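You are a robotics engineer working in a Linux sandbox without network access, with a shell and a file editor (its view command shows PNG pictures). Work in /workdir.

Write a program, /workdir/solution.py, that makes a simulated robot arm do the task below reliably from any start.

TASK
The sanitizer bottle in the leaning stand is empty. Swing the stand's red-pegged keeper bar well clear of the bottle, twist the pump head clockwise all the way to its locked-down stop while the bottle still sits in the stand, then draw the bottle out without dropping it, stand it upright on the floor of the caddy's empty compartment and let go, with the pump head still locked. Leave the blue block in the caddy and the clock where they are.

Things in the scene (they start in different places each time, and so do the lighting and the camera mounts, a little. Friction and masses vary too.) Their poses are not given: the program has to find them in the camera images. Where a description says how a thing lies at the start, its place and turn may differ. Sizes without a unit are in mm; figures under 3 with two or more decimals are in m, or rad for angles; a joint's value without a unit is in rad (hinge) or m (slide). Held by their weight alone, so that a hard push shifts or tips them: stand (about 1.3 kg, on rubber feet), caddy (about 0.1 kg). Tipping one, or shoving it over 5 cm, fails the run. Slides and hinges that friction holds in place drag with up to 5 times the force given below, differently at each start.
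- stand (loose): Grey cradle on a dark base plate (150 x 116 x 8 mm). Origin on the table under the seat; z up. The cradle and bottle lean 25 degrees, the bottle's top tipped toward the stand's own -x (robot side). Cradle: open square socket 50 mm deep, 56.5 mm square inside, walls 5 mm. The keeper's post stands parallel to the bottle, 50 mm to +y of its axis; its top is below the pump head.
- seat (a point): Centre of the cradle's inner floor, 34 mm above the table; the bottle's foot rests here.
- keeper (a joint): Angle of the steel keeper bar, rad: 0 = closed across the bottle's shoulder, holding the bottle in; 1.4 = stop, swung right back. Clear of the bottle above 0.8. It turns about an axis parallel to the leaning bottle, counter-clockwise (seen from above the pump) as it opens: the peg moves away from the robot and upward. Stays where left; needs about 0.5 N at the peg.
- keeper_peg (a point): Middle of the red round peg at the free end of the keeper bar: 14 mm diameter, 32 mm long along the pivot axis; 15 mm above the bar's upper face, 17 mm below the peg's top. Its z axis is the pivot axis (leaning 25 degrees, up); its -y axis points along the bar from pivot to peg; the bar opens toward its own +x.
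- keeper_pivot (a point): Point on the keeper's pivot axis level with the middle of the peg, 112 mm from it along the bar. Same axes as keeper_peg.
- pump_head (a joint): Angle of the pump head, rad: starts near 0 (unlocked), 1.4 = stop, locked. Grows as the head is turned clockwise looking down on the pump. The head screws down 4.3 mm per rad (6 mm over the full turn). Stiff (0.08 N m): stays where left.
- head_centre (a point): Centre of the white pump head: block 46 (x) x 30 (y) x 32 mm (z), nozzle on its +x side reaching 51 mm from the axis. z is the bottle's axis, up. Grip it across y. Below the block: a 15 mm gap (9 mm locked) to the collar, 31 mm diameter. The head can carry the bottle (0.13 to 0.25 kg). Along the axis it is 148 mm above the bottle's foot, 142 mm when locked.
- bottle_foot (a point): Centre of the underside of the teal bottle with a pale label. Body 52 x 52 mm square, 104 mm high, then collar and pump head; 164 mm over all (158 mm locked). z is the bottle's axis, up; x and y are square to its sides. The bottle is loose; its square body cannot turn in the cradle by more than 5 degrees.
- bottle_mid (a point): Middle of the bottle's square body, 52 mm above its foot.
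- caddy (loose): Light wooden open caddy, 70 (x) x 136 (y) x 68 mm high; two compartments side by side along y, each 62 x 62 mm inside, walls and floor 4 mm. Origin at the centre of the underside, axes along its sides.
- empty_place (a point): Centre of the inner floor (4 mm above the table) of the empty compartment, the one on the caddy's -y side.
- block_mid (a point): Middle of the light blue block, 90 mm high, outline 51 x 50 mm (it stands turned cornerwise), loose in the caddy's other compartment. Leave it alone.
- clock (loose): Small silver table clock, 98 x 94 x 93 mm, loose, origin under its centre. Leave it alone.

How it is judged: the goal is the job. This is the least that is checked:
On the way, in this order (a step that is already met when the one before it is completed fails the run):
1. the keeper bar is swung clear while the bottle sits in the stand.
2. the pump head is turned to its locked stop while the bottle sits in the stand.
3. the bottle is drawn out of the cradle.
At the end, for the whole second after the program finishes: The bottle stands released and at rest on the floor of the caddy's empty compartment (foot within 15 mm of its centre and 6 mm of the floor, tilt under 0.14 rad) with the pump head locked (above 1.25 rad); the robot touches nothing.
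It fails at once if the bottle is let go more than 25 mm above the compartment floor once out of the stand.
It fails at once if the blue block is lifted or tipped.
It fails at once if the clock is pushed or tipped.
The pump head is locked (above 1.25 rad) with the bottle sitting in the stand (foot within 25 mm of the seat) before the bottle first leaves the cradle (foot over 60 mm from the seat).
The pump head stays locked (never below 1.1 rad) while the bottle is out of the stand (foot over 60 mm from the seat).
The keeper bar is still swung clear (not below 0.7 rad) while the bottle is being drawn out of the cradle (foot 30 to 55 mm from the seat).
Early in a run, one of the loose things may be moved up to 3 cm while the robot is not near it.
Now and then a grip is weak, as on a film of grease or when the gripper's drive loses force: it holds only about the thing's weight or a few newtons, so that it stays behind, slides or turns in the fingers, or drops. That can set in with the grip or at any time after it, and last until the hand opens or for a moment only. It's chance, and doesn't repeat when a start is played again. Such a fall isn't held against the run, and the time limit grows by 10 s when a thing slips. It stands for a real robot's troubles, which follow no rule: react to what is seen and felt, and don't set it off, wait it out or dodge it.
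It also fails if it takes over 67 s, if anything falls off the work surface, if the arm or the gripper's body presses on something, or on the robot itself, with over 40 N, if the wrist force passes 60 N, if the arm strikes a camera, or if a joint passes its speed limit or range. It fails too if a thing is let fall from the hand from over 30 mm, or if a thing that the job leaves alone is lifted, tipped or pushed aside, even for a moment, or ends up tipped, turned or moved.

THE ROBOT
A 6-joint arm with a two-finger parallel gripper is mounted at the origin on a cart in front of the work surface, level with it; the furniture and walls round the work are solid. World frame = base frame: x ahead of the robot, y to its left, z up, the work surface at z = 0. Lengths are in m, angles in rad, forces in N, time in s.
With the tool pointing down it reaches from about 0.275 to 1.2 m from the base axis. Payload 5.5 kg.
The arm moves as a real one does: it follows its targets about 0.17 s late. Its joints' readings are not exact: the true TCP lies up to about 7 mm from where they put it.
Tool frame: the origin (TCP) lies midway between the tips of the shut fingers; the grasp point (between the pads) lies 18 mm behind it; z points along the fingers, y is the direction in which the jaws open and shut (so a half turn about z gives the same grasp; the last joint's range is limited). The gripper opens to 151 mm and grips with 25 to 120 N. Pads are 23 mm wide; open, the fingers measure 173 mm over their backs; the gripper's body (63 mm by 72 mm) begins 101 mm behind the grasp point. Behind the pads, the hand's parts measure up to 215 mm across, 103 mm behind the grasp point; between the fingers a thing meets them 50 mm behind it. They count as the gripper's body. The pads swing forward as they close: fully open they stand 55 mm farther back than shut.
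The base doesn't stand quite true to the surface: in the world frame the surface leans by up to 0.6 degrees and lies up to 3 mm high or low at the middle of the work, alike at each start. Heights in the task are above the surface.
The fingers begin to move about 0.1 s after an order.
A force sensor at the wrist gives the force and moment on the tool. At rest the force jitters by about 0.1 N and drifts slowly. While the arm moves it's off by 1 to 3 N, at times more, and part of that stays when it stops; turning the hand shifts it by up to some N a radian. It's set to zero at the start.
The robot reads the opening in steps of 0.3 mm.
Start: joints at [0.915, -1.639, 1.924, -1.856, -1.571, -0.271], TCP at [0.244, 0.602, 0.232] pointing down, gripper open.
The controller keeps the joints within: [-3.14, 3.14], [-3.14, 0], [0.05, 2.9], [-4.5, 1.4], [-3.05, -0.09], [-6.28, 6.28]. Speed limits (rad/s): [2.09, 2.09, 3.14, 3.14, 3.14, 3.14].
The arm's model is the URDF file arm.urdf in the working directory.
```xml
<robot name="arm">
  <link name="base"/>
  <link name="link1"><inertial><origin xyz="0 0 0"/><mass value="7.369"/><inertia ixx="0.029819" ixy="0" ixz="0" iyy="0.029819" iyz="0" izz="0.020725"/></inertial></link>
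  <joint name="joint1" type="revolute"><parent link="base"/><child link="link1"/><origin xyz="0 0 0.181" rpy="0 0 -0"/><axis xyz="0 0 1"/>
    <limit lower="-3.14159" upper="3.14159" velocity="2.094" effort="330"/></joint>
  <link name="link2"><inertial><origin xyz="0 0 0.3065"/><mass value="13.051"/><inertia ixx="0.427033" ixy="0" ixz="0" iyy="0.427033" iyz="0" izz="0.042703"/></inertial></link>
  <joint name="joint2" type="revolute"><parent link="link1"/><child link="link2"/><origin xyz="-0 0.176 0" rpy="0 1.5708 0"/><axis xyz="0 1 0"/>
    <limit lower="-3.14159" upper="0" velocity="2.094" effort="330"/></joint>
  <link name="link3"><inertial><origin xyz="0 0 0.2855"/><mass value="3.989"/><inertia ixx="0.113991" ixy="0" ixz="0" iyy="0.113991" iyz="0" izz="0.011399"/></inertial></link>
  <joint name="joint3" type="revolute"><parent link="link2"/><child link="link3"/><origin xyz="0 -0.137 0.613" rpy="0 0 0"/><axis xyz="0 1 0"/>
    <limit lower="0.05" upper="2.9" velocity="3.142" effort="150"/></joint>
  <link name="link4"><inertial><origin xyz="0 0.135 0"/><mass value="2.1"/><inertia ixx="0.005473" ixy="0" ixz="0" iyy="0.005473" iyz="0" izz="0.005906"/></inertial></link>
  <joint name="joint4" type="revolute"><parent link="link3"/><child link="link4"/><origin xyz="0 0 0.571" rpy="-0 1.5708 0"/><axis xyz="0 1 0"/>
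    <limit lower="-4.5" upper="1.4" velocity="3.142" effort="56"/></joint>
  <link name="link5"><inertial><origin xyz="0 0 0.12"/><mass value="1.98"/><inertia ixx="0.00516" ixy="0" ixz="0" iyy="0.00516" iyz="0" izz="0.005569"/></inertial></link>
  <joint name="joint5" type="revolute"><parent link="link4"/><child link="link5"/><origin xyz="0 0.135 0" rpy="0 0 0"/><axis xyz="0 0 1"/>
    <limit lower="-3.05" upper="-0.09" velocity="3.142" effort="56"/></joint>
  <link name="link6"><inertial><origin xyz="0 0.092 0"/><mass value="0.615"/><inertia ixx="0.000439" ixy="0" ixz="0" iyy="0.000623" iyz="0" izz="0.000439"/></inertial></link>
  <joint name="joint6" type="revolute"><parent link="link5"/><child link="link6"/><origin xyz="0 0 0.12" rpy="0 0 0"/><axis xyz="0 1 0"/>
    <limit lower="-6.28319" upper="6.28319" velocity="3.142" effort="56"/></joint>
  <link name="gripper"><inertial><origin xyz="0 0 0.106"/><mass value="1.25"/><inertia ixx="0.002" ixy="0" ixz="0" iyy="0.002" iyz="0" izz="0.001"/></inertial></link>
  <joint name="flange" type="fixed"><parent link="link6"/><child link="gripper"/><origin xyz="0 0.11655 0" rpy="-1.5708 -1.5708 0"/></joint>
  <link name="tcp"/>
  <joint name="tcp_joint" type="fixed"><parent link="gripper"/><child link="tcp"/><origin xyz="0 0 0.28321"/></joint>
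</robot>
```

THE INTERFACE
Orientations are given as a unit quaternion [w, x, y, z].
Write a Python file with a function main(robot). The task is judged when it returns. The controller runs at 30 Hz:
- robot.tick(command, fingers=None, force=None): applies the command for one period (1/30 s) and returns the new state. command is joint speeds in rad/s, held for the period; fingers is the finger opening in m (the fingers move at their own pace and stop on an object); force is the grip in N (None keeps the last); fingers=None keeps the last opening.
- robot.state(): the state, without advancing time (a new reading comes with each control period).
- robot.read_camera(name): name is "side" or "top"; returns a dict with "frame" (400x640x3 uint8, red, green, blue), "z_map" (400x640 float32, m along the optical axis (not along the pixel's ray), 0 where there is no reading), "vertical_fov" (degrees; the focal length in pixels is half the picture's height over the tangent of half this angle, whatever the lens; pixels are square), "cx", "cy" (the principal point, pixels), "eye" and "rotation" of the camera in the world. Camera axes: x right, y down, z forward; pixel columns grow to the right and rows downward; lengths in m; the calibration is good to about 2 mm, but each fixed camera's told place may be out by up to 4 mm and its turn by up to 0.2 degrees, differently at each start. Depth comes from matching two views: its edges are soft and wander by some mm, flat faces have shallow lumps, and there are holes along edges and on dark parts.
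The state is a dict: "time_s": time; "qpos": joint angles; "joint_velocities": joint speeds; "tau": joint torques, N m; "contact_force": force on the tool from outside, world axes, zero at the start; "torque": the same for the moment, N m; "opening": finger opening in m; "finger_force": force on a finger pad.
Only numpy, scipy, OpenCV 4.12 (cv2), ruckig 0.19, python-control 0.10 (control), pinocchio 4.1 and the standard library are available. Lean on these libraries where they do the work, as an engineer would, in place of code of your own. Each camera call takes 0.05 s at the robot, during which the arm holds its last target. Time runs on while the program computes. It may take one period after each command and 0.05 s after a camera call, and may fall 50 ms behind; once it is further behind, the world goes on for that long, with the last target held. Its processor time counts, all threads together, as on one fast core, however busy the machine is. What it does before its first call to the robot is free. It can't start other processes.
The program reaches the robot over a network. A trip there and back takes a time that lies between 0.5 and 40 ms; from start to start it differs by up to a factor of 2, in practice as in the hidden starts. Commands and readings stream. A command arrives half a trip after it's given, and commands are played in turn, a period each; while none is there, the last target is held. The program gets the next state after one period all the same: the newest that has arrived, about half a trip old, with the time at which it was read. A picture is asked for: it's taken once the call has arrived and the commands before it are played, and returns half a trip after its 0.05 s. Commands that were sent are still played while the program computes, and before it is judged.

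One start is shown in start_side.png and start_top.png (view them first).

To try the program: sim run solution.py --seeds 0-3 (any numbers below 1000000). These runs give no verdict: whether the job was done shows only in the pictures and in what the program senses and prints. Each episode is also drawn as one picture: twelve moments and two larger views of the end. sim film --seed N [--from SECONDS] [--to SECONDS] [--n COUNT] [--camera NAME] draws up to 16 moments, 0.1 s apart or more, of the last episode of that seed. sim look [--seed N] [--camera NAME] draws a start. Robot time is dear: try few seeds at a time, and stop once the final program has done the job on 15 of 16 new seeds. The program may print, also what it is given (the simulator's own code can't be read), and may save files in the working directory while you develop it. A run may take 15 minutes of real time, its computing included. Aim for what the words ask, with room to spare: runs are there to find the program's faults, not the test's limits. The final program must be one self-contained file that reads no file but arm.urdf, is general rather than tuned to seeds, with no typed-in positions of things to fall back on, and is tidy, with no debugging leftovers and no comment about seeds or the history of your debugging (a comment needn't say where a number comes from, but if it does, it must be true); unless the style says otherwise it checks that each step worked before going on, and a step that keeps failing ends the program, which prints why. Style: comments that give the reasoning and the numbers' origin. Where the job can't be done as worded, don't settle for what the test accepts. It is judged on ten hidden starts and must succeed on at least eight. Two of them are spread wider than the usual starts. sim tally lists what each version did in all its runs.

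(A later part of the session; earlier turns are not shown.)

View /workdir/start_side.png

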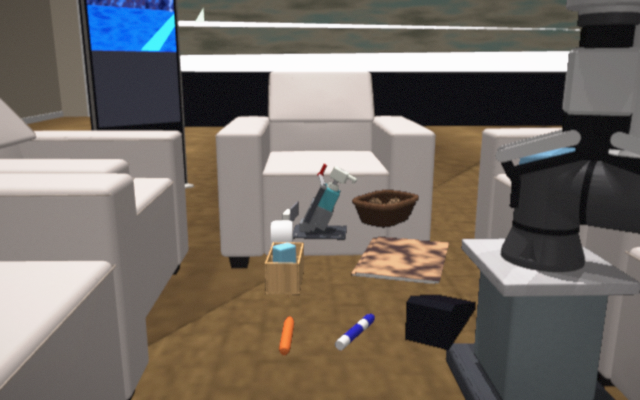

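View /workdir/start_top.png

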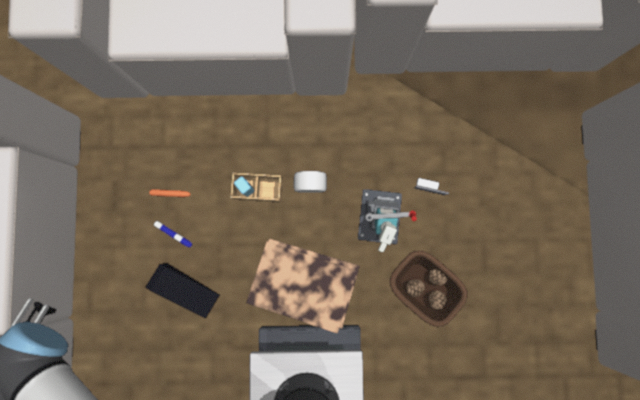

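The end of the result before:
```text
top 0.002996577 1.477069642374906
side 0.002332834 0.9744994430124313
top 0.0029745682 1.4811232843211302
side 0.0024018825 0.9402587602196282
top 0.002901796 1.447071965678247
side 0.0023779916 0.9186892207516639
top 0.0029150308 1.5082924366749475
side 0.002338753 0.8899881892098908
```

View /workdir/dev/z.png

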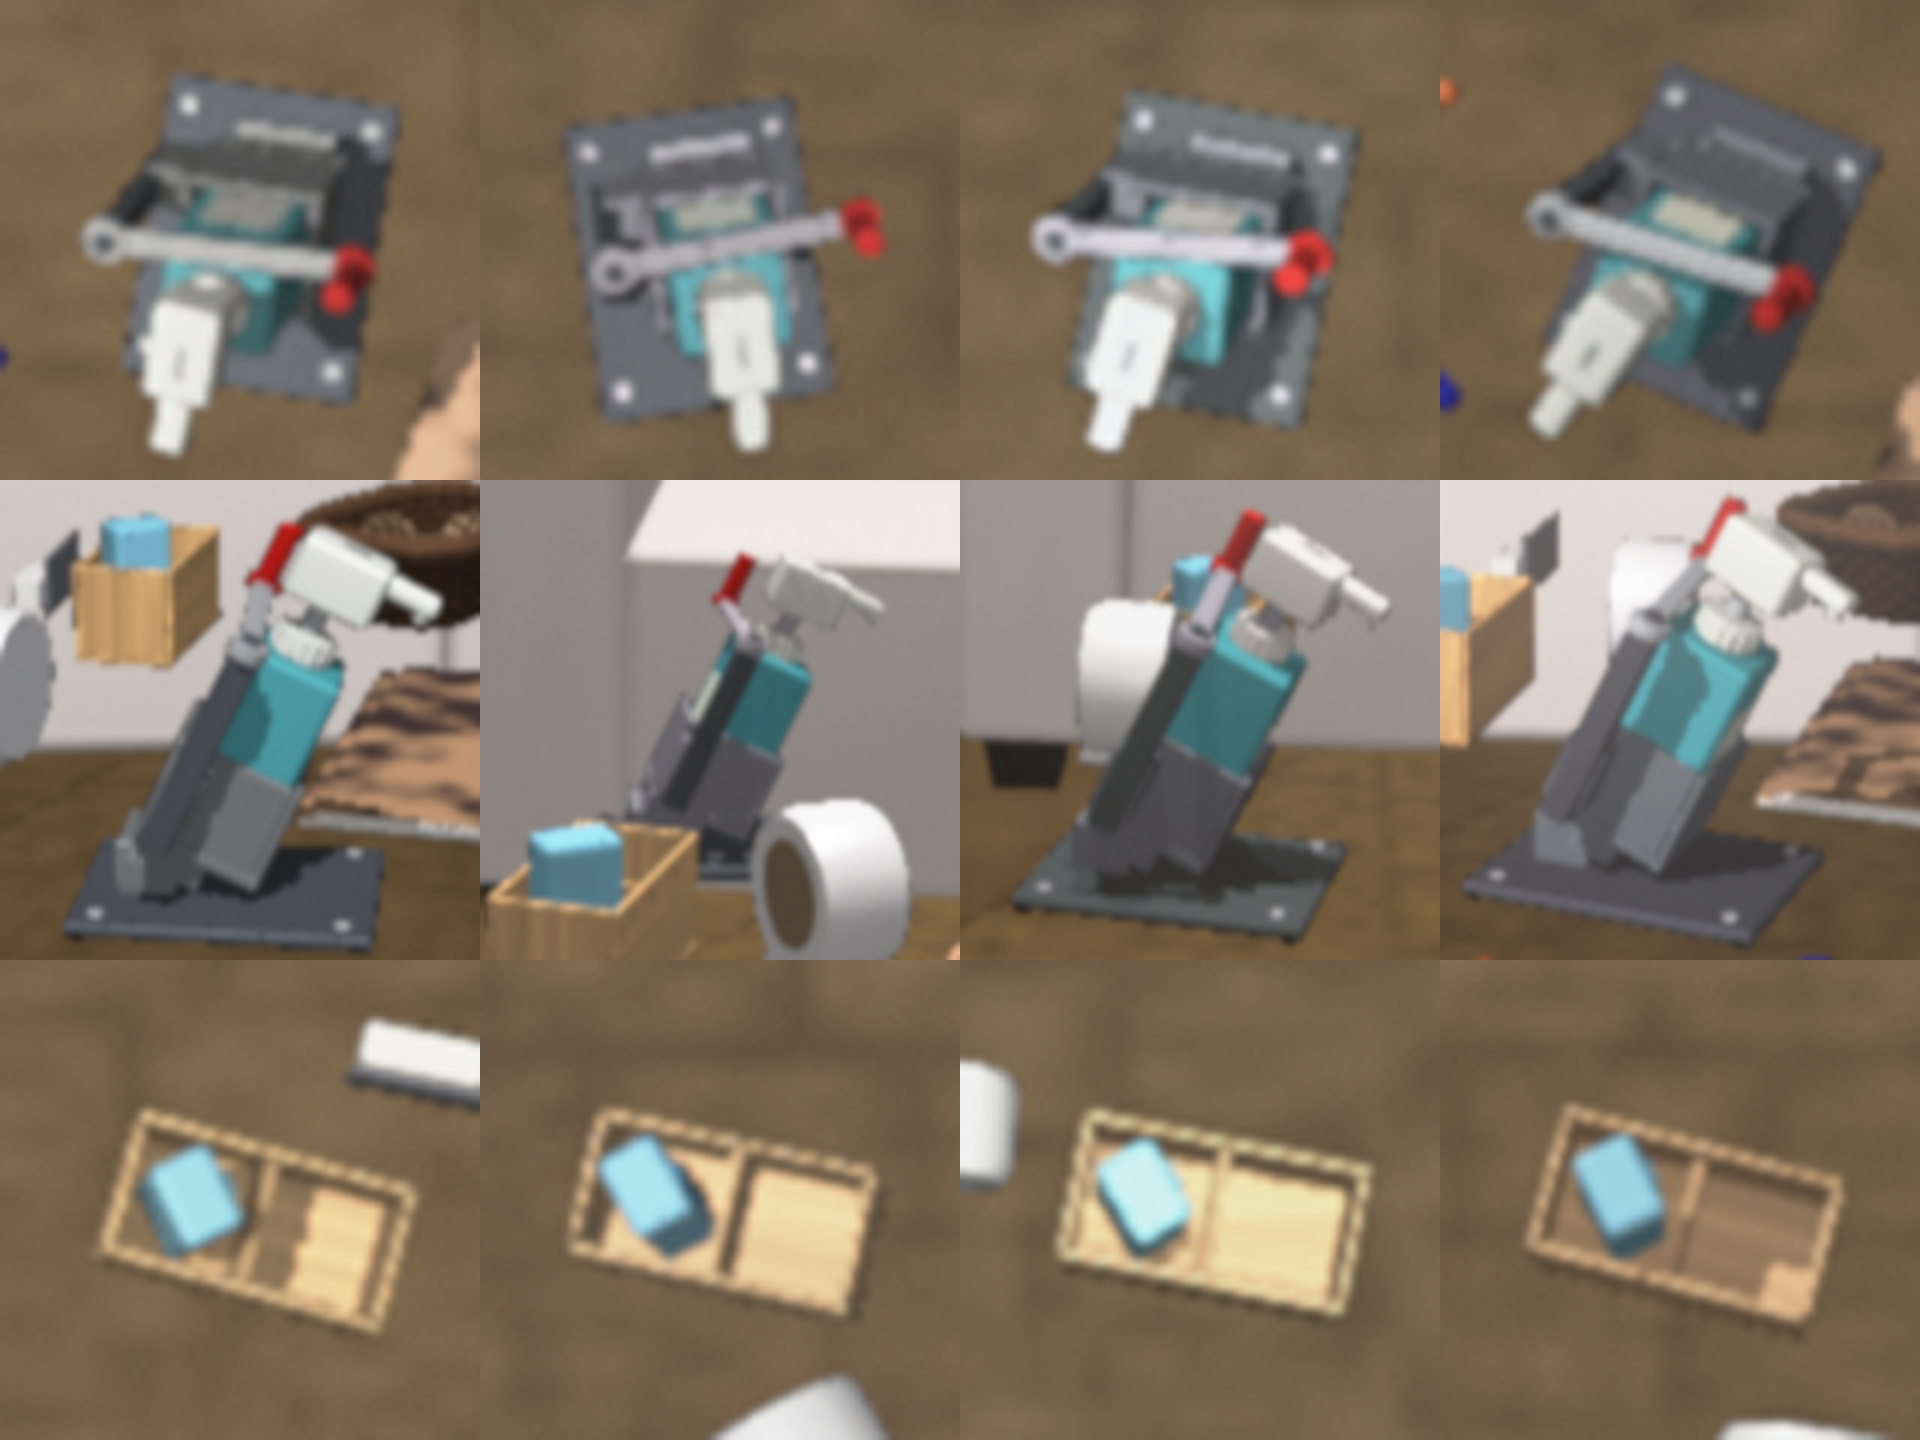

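```bash
cd /workdir; cat > dev/p_vision.py <<'E'
import cv2
import numpy as np
import pinocchio as pin
import ruckig
from scipy.ndimage import map_coordinates
from scipy.spatial.transform import Rotation

cv2.setNumThreads(1)
MM = 1e-3


def pose(xyz=(0, 0, 0), rotvec=(0, 0, 0)):
    """A 4x4 transform from a position and a rotation vector."""
    T = np.eye(4)
    T[:3, :3] = pin.exp3(np.array(rotvec, float))
    T[:3, 3] = xyz
    return T


def turn_z(angle):
    return pose(rotvec=(0, 0, angle))


def apply(T, points):
    return np.asarray(points) @ T[:3, :3].T + T[:3, 3]


def unit(v):
    return v / np.maximum(np.linalg.norm(v, axis=-1, keepdims=True), 1e-12)


class View:
    """One camera's picture, averaged over a few frames to thin out the depth noise."""

    def __init__(self, name, shots):
        first = shots[0]
        self.name = name
        self.rgb = np.mean([s["frame"] for s in shots], axis=0, dtype=np.float32)
        z = np.array([s["z_map"] for s in shots])
        self.z = z.sum(0) / np.maximum((z > 0).sum(0), 1).astype(np.float32)
        self.f = 0.5 * self.z.shape[0] / np.tan(np.radians(first["vertical_fov"]) / 2)
        self.c = np.array([first["cx"], first["cy"]])
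        self.eye = np.array(first["eye"], float)
        self.R = Rotation.from_quat(first["rotation"], scalar_first=True).as_matrix()

    def project(self, points):
        """World points -> (column, row, depth)."""
        p = (points - self.eye) @ self.R
        return np.concatenate([p[..., :2] / p[..., 2:] * self.f + self.c, p[..., 2:]], -1)

    def rays(self, uv):
        xy = (np.asarray(uv, float) - self.c) / self.f
        return np.concatenate([xy, np.ones_like(xy[..., :1])], -1) @ self.R.T

    def at_height(self, uv, height):
        d = self.rays(uv)
        return self.eye + d * (height - self.eye[2]) / d[..., 2:]

    def points(self, mask):
        """World points of the masked pixels that have a depth reading."""
        v, u = np.nonzero(mask & (self.z > 0))
        return self.eye + self.rays(np.c_[u, v]) * self.z[v, u, None]

    def sample(self, image, uv, how=cv2.INTER_LINEAR):
        flat = np.asarray(uv, np.float32).reshape(-1, uv.shape[-2], 2)
        out = cv2.remap(image, flat, None, how, borderMode=cv2.BORDER_REPLICATE)
        return out.reshape(uv.shape[:-1] + image.shape[2:])


class Prism:
    """A convex solid: a counter-clockwise outline (mm) extruded along z.

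    It holds points spread along its edges and over its faces, to be compared with the
    pictures. With `fitted` false it only hides what is behind it.
    """

    def __init__(self, outline, z0, z1, smooth=False, fitted=True, step=4.0):
        ring = np.array(outline, float)
        n = len(ring)
        low, high = np.c_[ring, np.full(n, z0)], np.c_[ring, np.full(n, z1)]
        along = unit(np.roll(ring, -1, 0) - ring)
        self.normals = np.r_[np.c_[along[:, 1], -along[:, 0], np.zeros(n)], [[0, 0, -1], [0, 0, 1]]]
        self.offsets = (self.normals * np.r_[low, low[:1], high[:1]]).sum(1) * MM
        self.fitted = fitted
        rows = []
        for i in range(n):
            j = (i + 1) % n
            for a, b, f, g, outline_only in ((low[i], low[j], i, n, False), (high[i], high[j], i, n + 1, False),
                                             (low[j], high[j], i, j, smooth)):
                k = max(1, int(np.linalg.norm(b - a) / step))
                rows += [[*(a + (b - a) * (t + 0.5) / k) * MM, *unit(b - a), f, g, outline_only] for t in range(k)]
        rows = np.array(rows)
        self.edge_points, self.edge_dirs = rows[:, :3], rows[:, 3:6]
        self.edge_faces, self.outline_only = rows[:, 6:8].astype(int), rows[:, 8] > 0


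def box(x, y, z, **options):
    return Prism([(x[0], y[0]), (x[1], y[0]), (x[1], y[1]), (x[0], y[1])], *z, **options)


def rod(x, y, diameter, z, **options):
    a = np.linspace(0, 2 * np.pi, 12, endpoint=False)
    return Prism(np.c_[x + diameter / 2 * np.cos(a), y + diameter / 2 * np.sin(a)], *z, smooth=True, **options)


def cast(parts, frames, eye, rays):
    """First hit of each ray: its parameter (inf for a miss), the part and the face hit."""
    best = np.full(len(rays), np.inf)
    which, face = np.full(len(rays), -1), np.zeros(len(rays), int)
    for k, (frame, part) in enumerate(parts):
        T = frames[frame]
        normals = part.normals @ T[:3, :3].T
        slope = normals @ rays.T + 1e-12
        t = (part.offsets - normals @ (eye - T[:3, 3]))[:, None] / slope
        entry = np.where(slope < 0, t, -np.inf)
        t_in = entry.max(0)
        hit = (t_in < np.where(slope > 0, t, np.inf).min(0)) & (t_in < best)
        best[hit], which[hit], face[hit] = t_in[hit], k, entry[:, hit].argmax(0)
    return best, which, face


def visible_edges(view, parts, frames):
    """Edge points that the camera should see: part-frame points, directions and frame names."""
    local, dirs, names = [], [], []
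    for frame, part in parts:
        if part.fitted:
            T = frames[frame]
            front = (part.normals @ (T[:3, :3].T @ (view.eye - T[:3, 3])) > part.offsets)[part.edge_faces].sum(1)
            keep = (front == 1) | ((front == 2) & ~part.outline_only)
            local.append(part.edge_points[keep])
            dirs.append(part.edge_dirs[keep] @ T[:3, :3].T)
            names += [frame] * keep.sum()
    local, dirs, names = np.concatenate(local), np.concatenate(dirs), np.array(names)
    world = place(frames, local, names)
    uvz = view.project(world)
    own = cast(parts, frames, view.eye, world - view.eye)[0] > 0.9995
    # Things that are not in the model (the arm, the clock) show as nearer depth readings.
    ring = np.array([(0, 0), (2, 0), (-2, 0), (0, 2), (0, -2)])
    seen = view.sample(view.z, uvz[:, None, :2] + ring, cv2.INTER_NEAREST)
    free = ((seen > 0) & (seen < uvz[:, 2:] - 0.04)).sum(1) < 3
    tangent = view.project(world + 1e-3 * dirs)[:, :2] - uvz[:, :2]
    keep = own & free & (np.linalg.norm(tangent, axis=1) > 0.1)
    return local[keep], names[keep], unit(tangent[keep])[:, ::-1] * (1, -1)


def visible_faces(view, parts, frames, around):
    """Pixels well inside one model face (depth is soft near edges), as model and measured points."""
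    lo, hi = around.min(0).astype(int), around.max(0).astype(int)
    uv = np.stack(np.meshgrid(np.arange(lo[0], hi[0] + 1, 2), np.arange(lo[1], hi[1] + 1, 2)), -1)
    rays = view.rays(uv).reshape(-1, 3)
    t, which, face = cast(parts, frames, view.eye, rays)
    label = (which * 32 + face).reshape(uv.shape[:2]).astype(np.float32)
    kernel = np.ones((3, 3), np.uint8)
    flat = cv2.erode(label, kernel, borderValue=-99) == cv2.dilate(label, kernel)
    z = view.sample(view.z, uv, cv2.INTER_NEAREST).ravel()
    keep = flat.ravel() & (which >= 0) & (z > 0)
    keep &= np.array([part.fitted for _, part in parts])[which]
    names = np.array([parts[k][0] for k in which[keep]])
    normals = np.array([frames[parts[k][0]][:3, :3] @ parts[k][1].normals[f]
                        for k, f in zip(which[keep], face[keep])]).reshape(-1, 3)
    hits = view.eye + rays[keep] * t[keep, None]
    local = place({n: np.linalg.inv(T) for n, T in frames.items()}, hits, names)
    return local, names, normals, view.eye + rays[keep] * z[keep, None]


def place(frames, local, names):
    out = np.zeros_like(local)
    for name, T in frames.items():
        rows = names == name
        out[rows] = apply(T, local[rows])
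    return out


def nearest_edges(view, uv, normals, reach):
    """Signed pixel distance to the colour edge that best matches each point, and its strength."""
    steps = np.arange(-2.5 * reach - 1, 2.5 * reach + 1.01, 0.25)
    side = normals[:, ::-1] * (1, -1)
    line = uv[:, None] + normals[:, None] * steps[:, None]
    colour = sum(view.sample(view.rgb, line + s * side[:, None]) for s in (-0.7, 0.7)) / 2
    slope = np.linalg.norm(colour[:, 4:] - colour[:, :-4], axis=2)
    left, mid, right = slope[:, :-2], slope[:, 1:-1], slope[:, 2:]
    at = steps[3:-3]
    score = np.where((mid >= left) & (mid > right), np.sqrt(mid) * np.exp(-0.5 * (at / reach) ** 2), 0)
    i, k = np.arange(len(uv)), score.argmax(1)
    bend = np.minimum(left[i, k] + right[i, k] - 2 * mid[i, k], -1e-6)
    offset = at[k] + 0.125 * np.clip((left[i, k] - right[i, k]) / bend, -1, 1)
    return offset, np.where(score[i, k] > 0, np.clip((mid[i, k] - 5) / 20, 0, 1), 0)


def fit(parts, layout, start, spread, views, reaches=(2.5, 2, 1.5, 1.2, 1, 0.8, 0.7, 0.7), prior=None):
    """Fit a jointed model to colour edges and depth by robust Gauss-Newton.

    layout(x, camera name) gives the frames of the parts; `spread` is the standard deviation of
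    x about `prior`. The search distance (pixels) shrinks through `reaches`. Returns x and, for
    each (camera, frame), the number of edge points in view and the share of them that match.
    """
    x, spread = np.array(start, float), np.array(spread, float)
    prior = x.copy() if prior is None else np.array(prior, float)
    for reach in reaches:
        H, g, support = np.diag(spread ** -2), (prior - x) / spread ** 2, {}
        for view in views:
            frames = layout(x, view.name)
            nudged = [layout(x + 1e-5 * e, view.name) for e in np.eye(len(x))]
            local, names, normals = visible_edges(view, parts, frames)
            if len(local) < 5:
                continue
            uv = view.project(place(frames, local, names))[:, :2]
            r, strength = nearest_edges(view, uv, normals, reach)
            J = np.array([((view.project(place(F, local, names))[:, :2] - uv) * normals).sum(1) for F in nudged]).T / 1e-5
            # Neighbouring points share their errors, so each counts as good to only 1 pixel.
            w = strength / (1 + (r / (0.7 * reach)) ** 2) ** 2
            H, g = H + J.T @ (J * w[:, None]), g + J.T @ (w * r)
            for name in set(names):
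                rows = names == name
                support[view.name, name] = rows.sum(), np.mean((abs(r[rows]) < 0.8) & (strength[rows] > 0.25))
            local, names, normals, measured = visible_faces(view, parts, frames, uv)
            if len(local):
                hits = place(frames, local, names)
                r = ((measured - hits) * normals).sum(1)
                J = np.array([((place(F, local, names) - hits) * normals).sum(1) for F in nudged]).T / 1e-5
                w = (6 * MM) ** -2 / (1 + (r / (5 * MM * reach)) ** 2) ** 2
                H, g = H + J.T @ (J * w[:, None]), g + J.T @ (w * r)
        x += np.linalg.solve(H, g)
    return x, support
E
cat > dev/t1.py <<'E'
from p_vision import *
import pickle,time
np.set_printoptions(precision=1,suppress=True,linewidth=200)
def draw(view,parts,frames,h=50,size=480):
    local,names,n=visible_edges(view,parts,frames)
    uv=view.project(place(frames,local,names))[:,:2]
    c=((uv.min(0)+uv.max(0))/2).astype(int); s=size/(2*h)
    M=np.array([[s,0,-(c[0]-h)*s],[0,s,-(c[1]-h)*s]])
    a=cv2.warpAffine(view.rgb.astype('uint8')[...,::-1],M,(size,size),flags=cv2.INTER_CUBIC)
    for p in (uv-c+h)*s: cv2.circle(a,(int(p[0]*16),int(p[1]*16)),14,(0,255,255),-1,cv2.LINE_AA,4)
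    return a
parts=[('plate',box((-75,75),(-58,58),(0,8))),('cradle',box((-33.25,33.25),(-33.25,33.25),(-5,50))),
('post',box((-8,8),(-8,8),(0,104))),
('bar',box((-5,5),(-105,-8),(-20,-15))),('bar',rod(0,-112,14,(-15,17))),('bar',rod(0,0,20,(-20,-15))),
('bottle',box((-26,26),(-26,26),(0,104))),('bottle',rod(0,0,31,(104,117))),
('head',box((-23,23),(-15,15),(-16,16))),('head',box((23,51),(-6,6),(2,13)))]
def layout(x,cam):
    S=pose(x[:3]+(x[11:14] if cam=='side' else 0),(0,0,x[3]))
    C=S@pose((0,0,.034),(0,-np.radians(25),0))
    B=C@pose((x[5],x[6],0),x[7:10])
    return dict(plate=S@pose((x[14],x[15],x[19])),cradle=C,post=C@pose((x[16],.05,0)),bar=C@pose((x[16],.05,x[17]),(0,0,x[4])),bottle=B,head=B@pose((0,0,.148-.0043*x[10]),(0,0,np.pi-x[10])))
if __name__=='__main__':
  ims=[];X=[]
  for i in range(12):
    o,s=pickle.load(open(f'data/c{i}.pkl','rb'))
    V=[View(n,[a[n] for a in o[:3]]) for n in('top','side')]
    t=V[0];r,g,b=t.rgb.transpose(2,0,1)
    red=(r>2.4*g)&(r>2.4*b)&(r>80)
    v,u=np.nonzero(red);peg=t.at_height([np.median(u),np.median(v)],.158)
    P=t.points(t.rgb.min(2)>130);P=P[(P[:,2]>.16)&(P[:,2]<.21)&(np.linalg.norm(P-peg,axis=1)<.13)]
    hd=P.mean(0)
    d=peg-hd;yaw=np.arctan2(d[1],d[0])-np.arctan2(-62,38)
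    p=peg-apply(turn_z(yaw),[-.033,-.062,0])
    x=np.r_[p[:2],0,yaw,np.zeros(10),-.01,0,.024,.127,0,0]
    sp=np.r_[.01,.01,.005,.1,.1,.002,.002,.04,.04,.04,.1,.005,.005,.005,.01,.005,.005,.005,1,.003]
    t0=time.process_time()
    x,sup=fit(parts,layout,x,sp,V,(4,3,3,2.5,2,1.5,1.2,1,.8,.7,.7))
    print(i,x*1000,round(time.process_time()-t0,2));X.append(x)
    if i<8: ims.append(np.vstack([draw(v,parts,layout(x,v.name),40 if v.name=='top' else 60) for v in V]))
  print(np.median(X,0)*1000,np.std(X,0)*1000,sup)
  cv2.imwrite('dev/z.png',np.vstack([np.hstack(ims[:4]),np.hstack(ims[4:])]))
E
python dev/t1.py
```

View /workdir/dev/z.png

```text
0 [ 609.4 -227.9   -2.   436.6   13.2   -0.3    0.1   -7.3  -13.6  -25.8  149.2    2.3   -1.5    4.   -12.3    8.2   22.6  121.4    0.     0.7] 0.18
1 [ 619.   118.7   -0.1 -305.9   47.3   -0.1    0.4    2.6  -16.7    3.2   32.7    5.9   -3.1   -1.   -13.7    5.2   24.1  128.3    0.    -0.3] 0.19
2 [ 529.4  191.3    0.8 -177.3   43.6    0.1    0.6    3.5  -14.5   15.5  116.3    0.5    2.8   -3.4  -12.8    6.8   21.6  126.4    0.     1.1] 0.2
3 [ 620.6 -103.1    0.2  123.2   62.1    0.1   -1.2   -3.4  -14.4   12.5   22.6   -1.     2.1    1.7  -12.2    6.9   22.7  129.     0.     0.4] 0.18
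4 [ 623.7  176.1   -4.8 -172.9   93.7   -0.8   -0.2  -13.1   -4.3   16.9   83.4    3.4   -2.4    3.1  -12.9    7.1   24.8  127.7    0.     0.6] 0.21
5 [ 553.4 -146.6   -3.4  313.7  -14.    -0.    -0.1   -1.4  -15.8  -21.5  120.1    1.4    0.4    2.9  -13.4    7.    23.4  126.1    0.     2.2] 0.19
6 [ 625.3  120.8    5.5 -155.4   46.5   -1.7    1.2    2.9   19.4   10.8  168.5   -2.2    4.6   -2.7  -14.     5.5   22.8  126.4    0.     0.4] 0.19
7 [597.7 -63.3  -3.9 310.9  -3.9   0.9   0.3 -11.5  24.3  -0.3  76.7   0.5   4.4   3.3  -8.    3.1  29.  131.8   0.    3.3] 0.18
8 [ 641.8   78.9   -1.6 -232.7  134.3   -0.4    0.2   -6.7  -11.5  -15.5  -38.4   -0.4   -6.3    3.6  -13.1    9.7   22.1  128.2    0.     2.6] 0.19
9 [574.4 -97.9   0.4 163.4   4.4   0.6   0.4  -3.3  47.2 -31.3 -46.9  -0.3  -4.9  -6.9 -10.9   0.2  25.5 130.9   0.   -0. ] 0.18
10 [ 638.   116.9    0.9 -258.3   52.2    0.1   -0.9  -36.4   -7.4  -18.5   27.7   -0.8   -2.9   -3.3  -13.1   -0.6   23.7  129.9    0.     0.9] 0.2
11 [ 539.1  195.7   -1.  -382.2  102.6    1.1    1.3    9.7  -12.4   20.8  117.5    6.7    0.1    3.8  -14.4    3.9   17.5  121.5    0.     1.4] 0.2
[ 614.2   97.9   -0.6 -164.2   46.9    0.     0.2   -3.4  -12.     1.4   80.1    0.5   -0.7    2.3  -13.     6.2   23.1  127.9    0.     0.8] [ 37.3 141.8   2.6 268.3  43.2   0.7   0.7  11.3  19.7  17.9  67.    2.6   3.4   3.6   1.6   3.    2.6   3.1   0.    1.1] {('top', np.str_('post')): (np.int64(78), np.float64(0.3076923076923077)), ('top', np.str_('bar')): (np.int64(125), np.float64(0.8)), ('top', np.str_('cradle')): (np.int64(95), np.float64(0.37894736842105264)), ('top', np.str_('head')): (np.int64(102), np.float64(0.4411764705882353)), ('top', np.str_('plate')): (np.int64(145), np.float64(0.9655172413793104)), ('top', np.str_('bottle')): (np.int64(77), np.float64(0.4155844155844156)), ('side', np.str_('post')): (np.int64(88), np.float64(0.2727272727272727)), ('side', np.str_('bar')): (np.int64(72), np.float64(0.4166666666666667)),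 ('side', np.str_('cradle')): (np.int64(99), np.float64(0.2727272727272727)), ('side', np.str_('head')): (np.int64(111), np.float64(0.5225225225225225)), ('side', np.str_('plate')): (np.int64(177), np.float64(0.5819209039548022)), ('side', np.str_('bottle')): (np.int64(96), np.float64(0.59375))}
```

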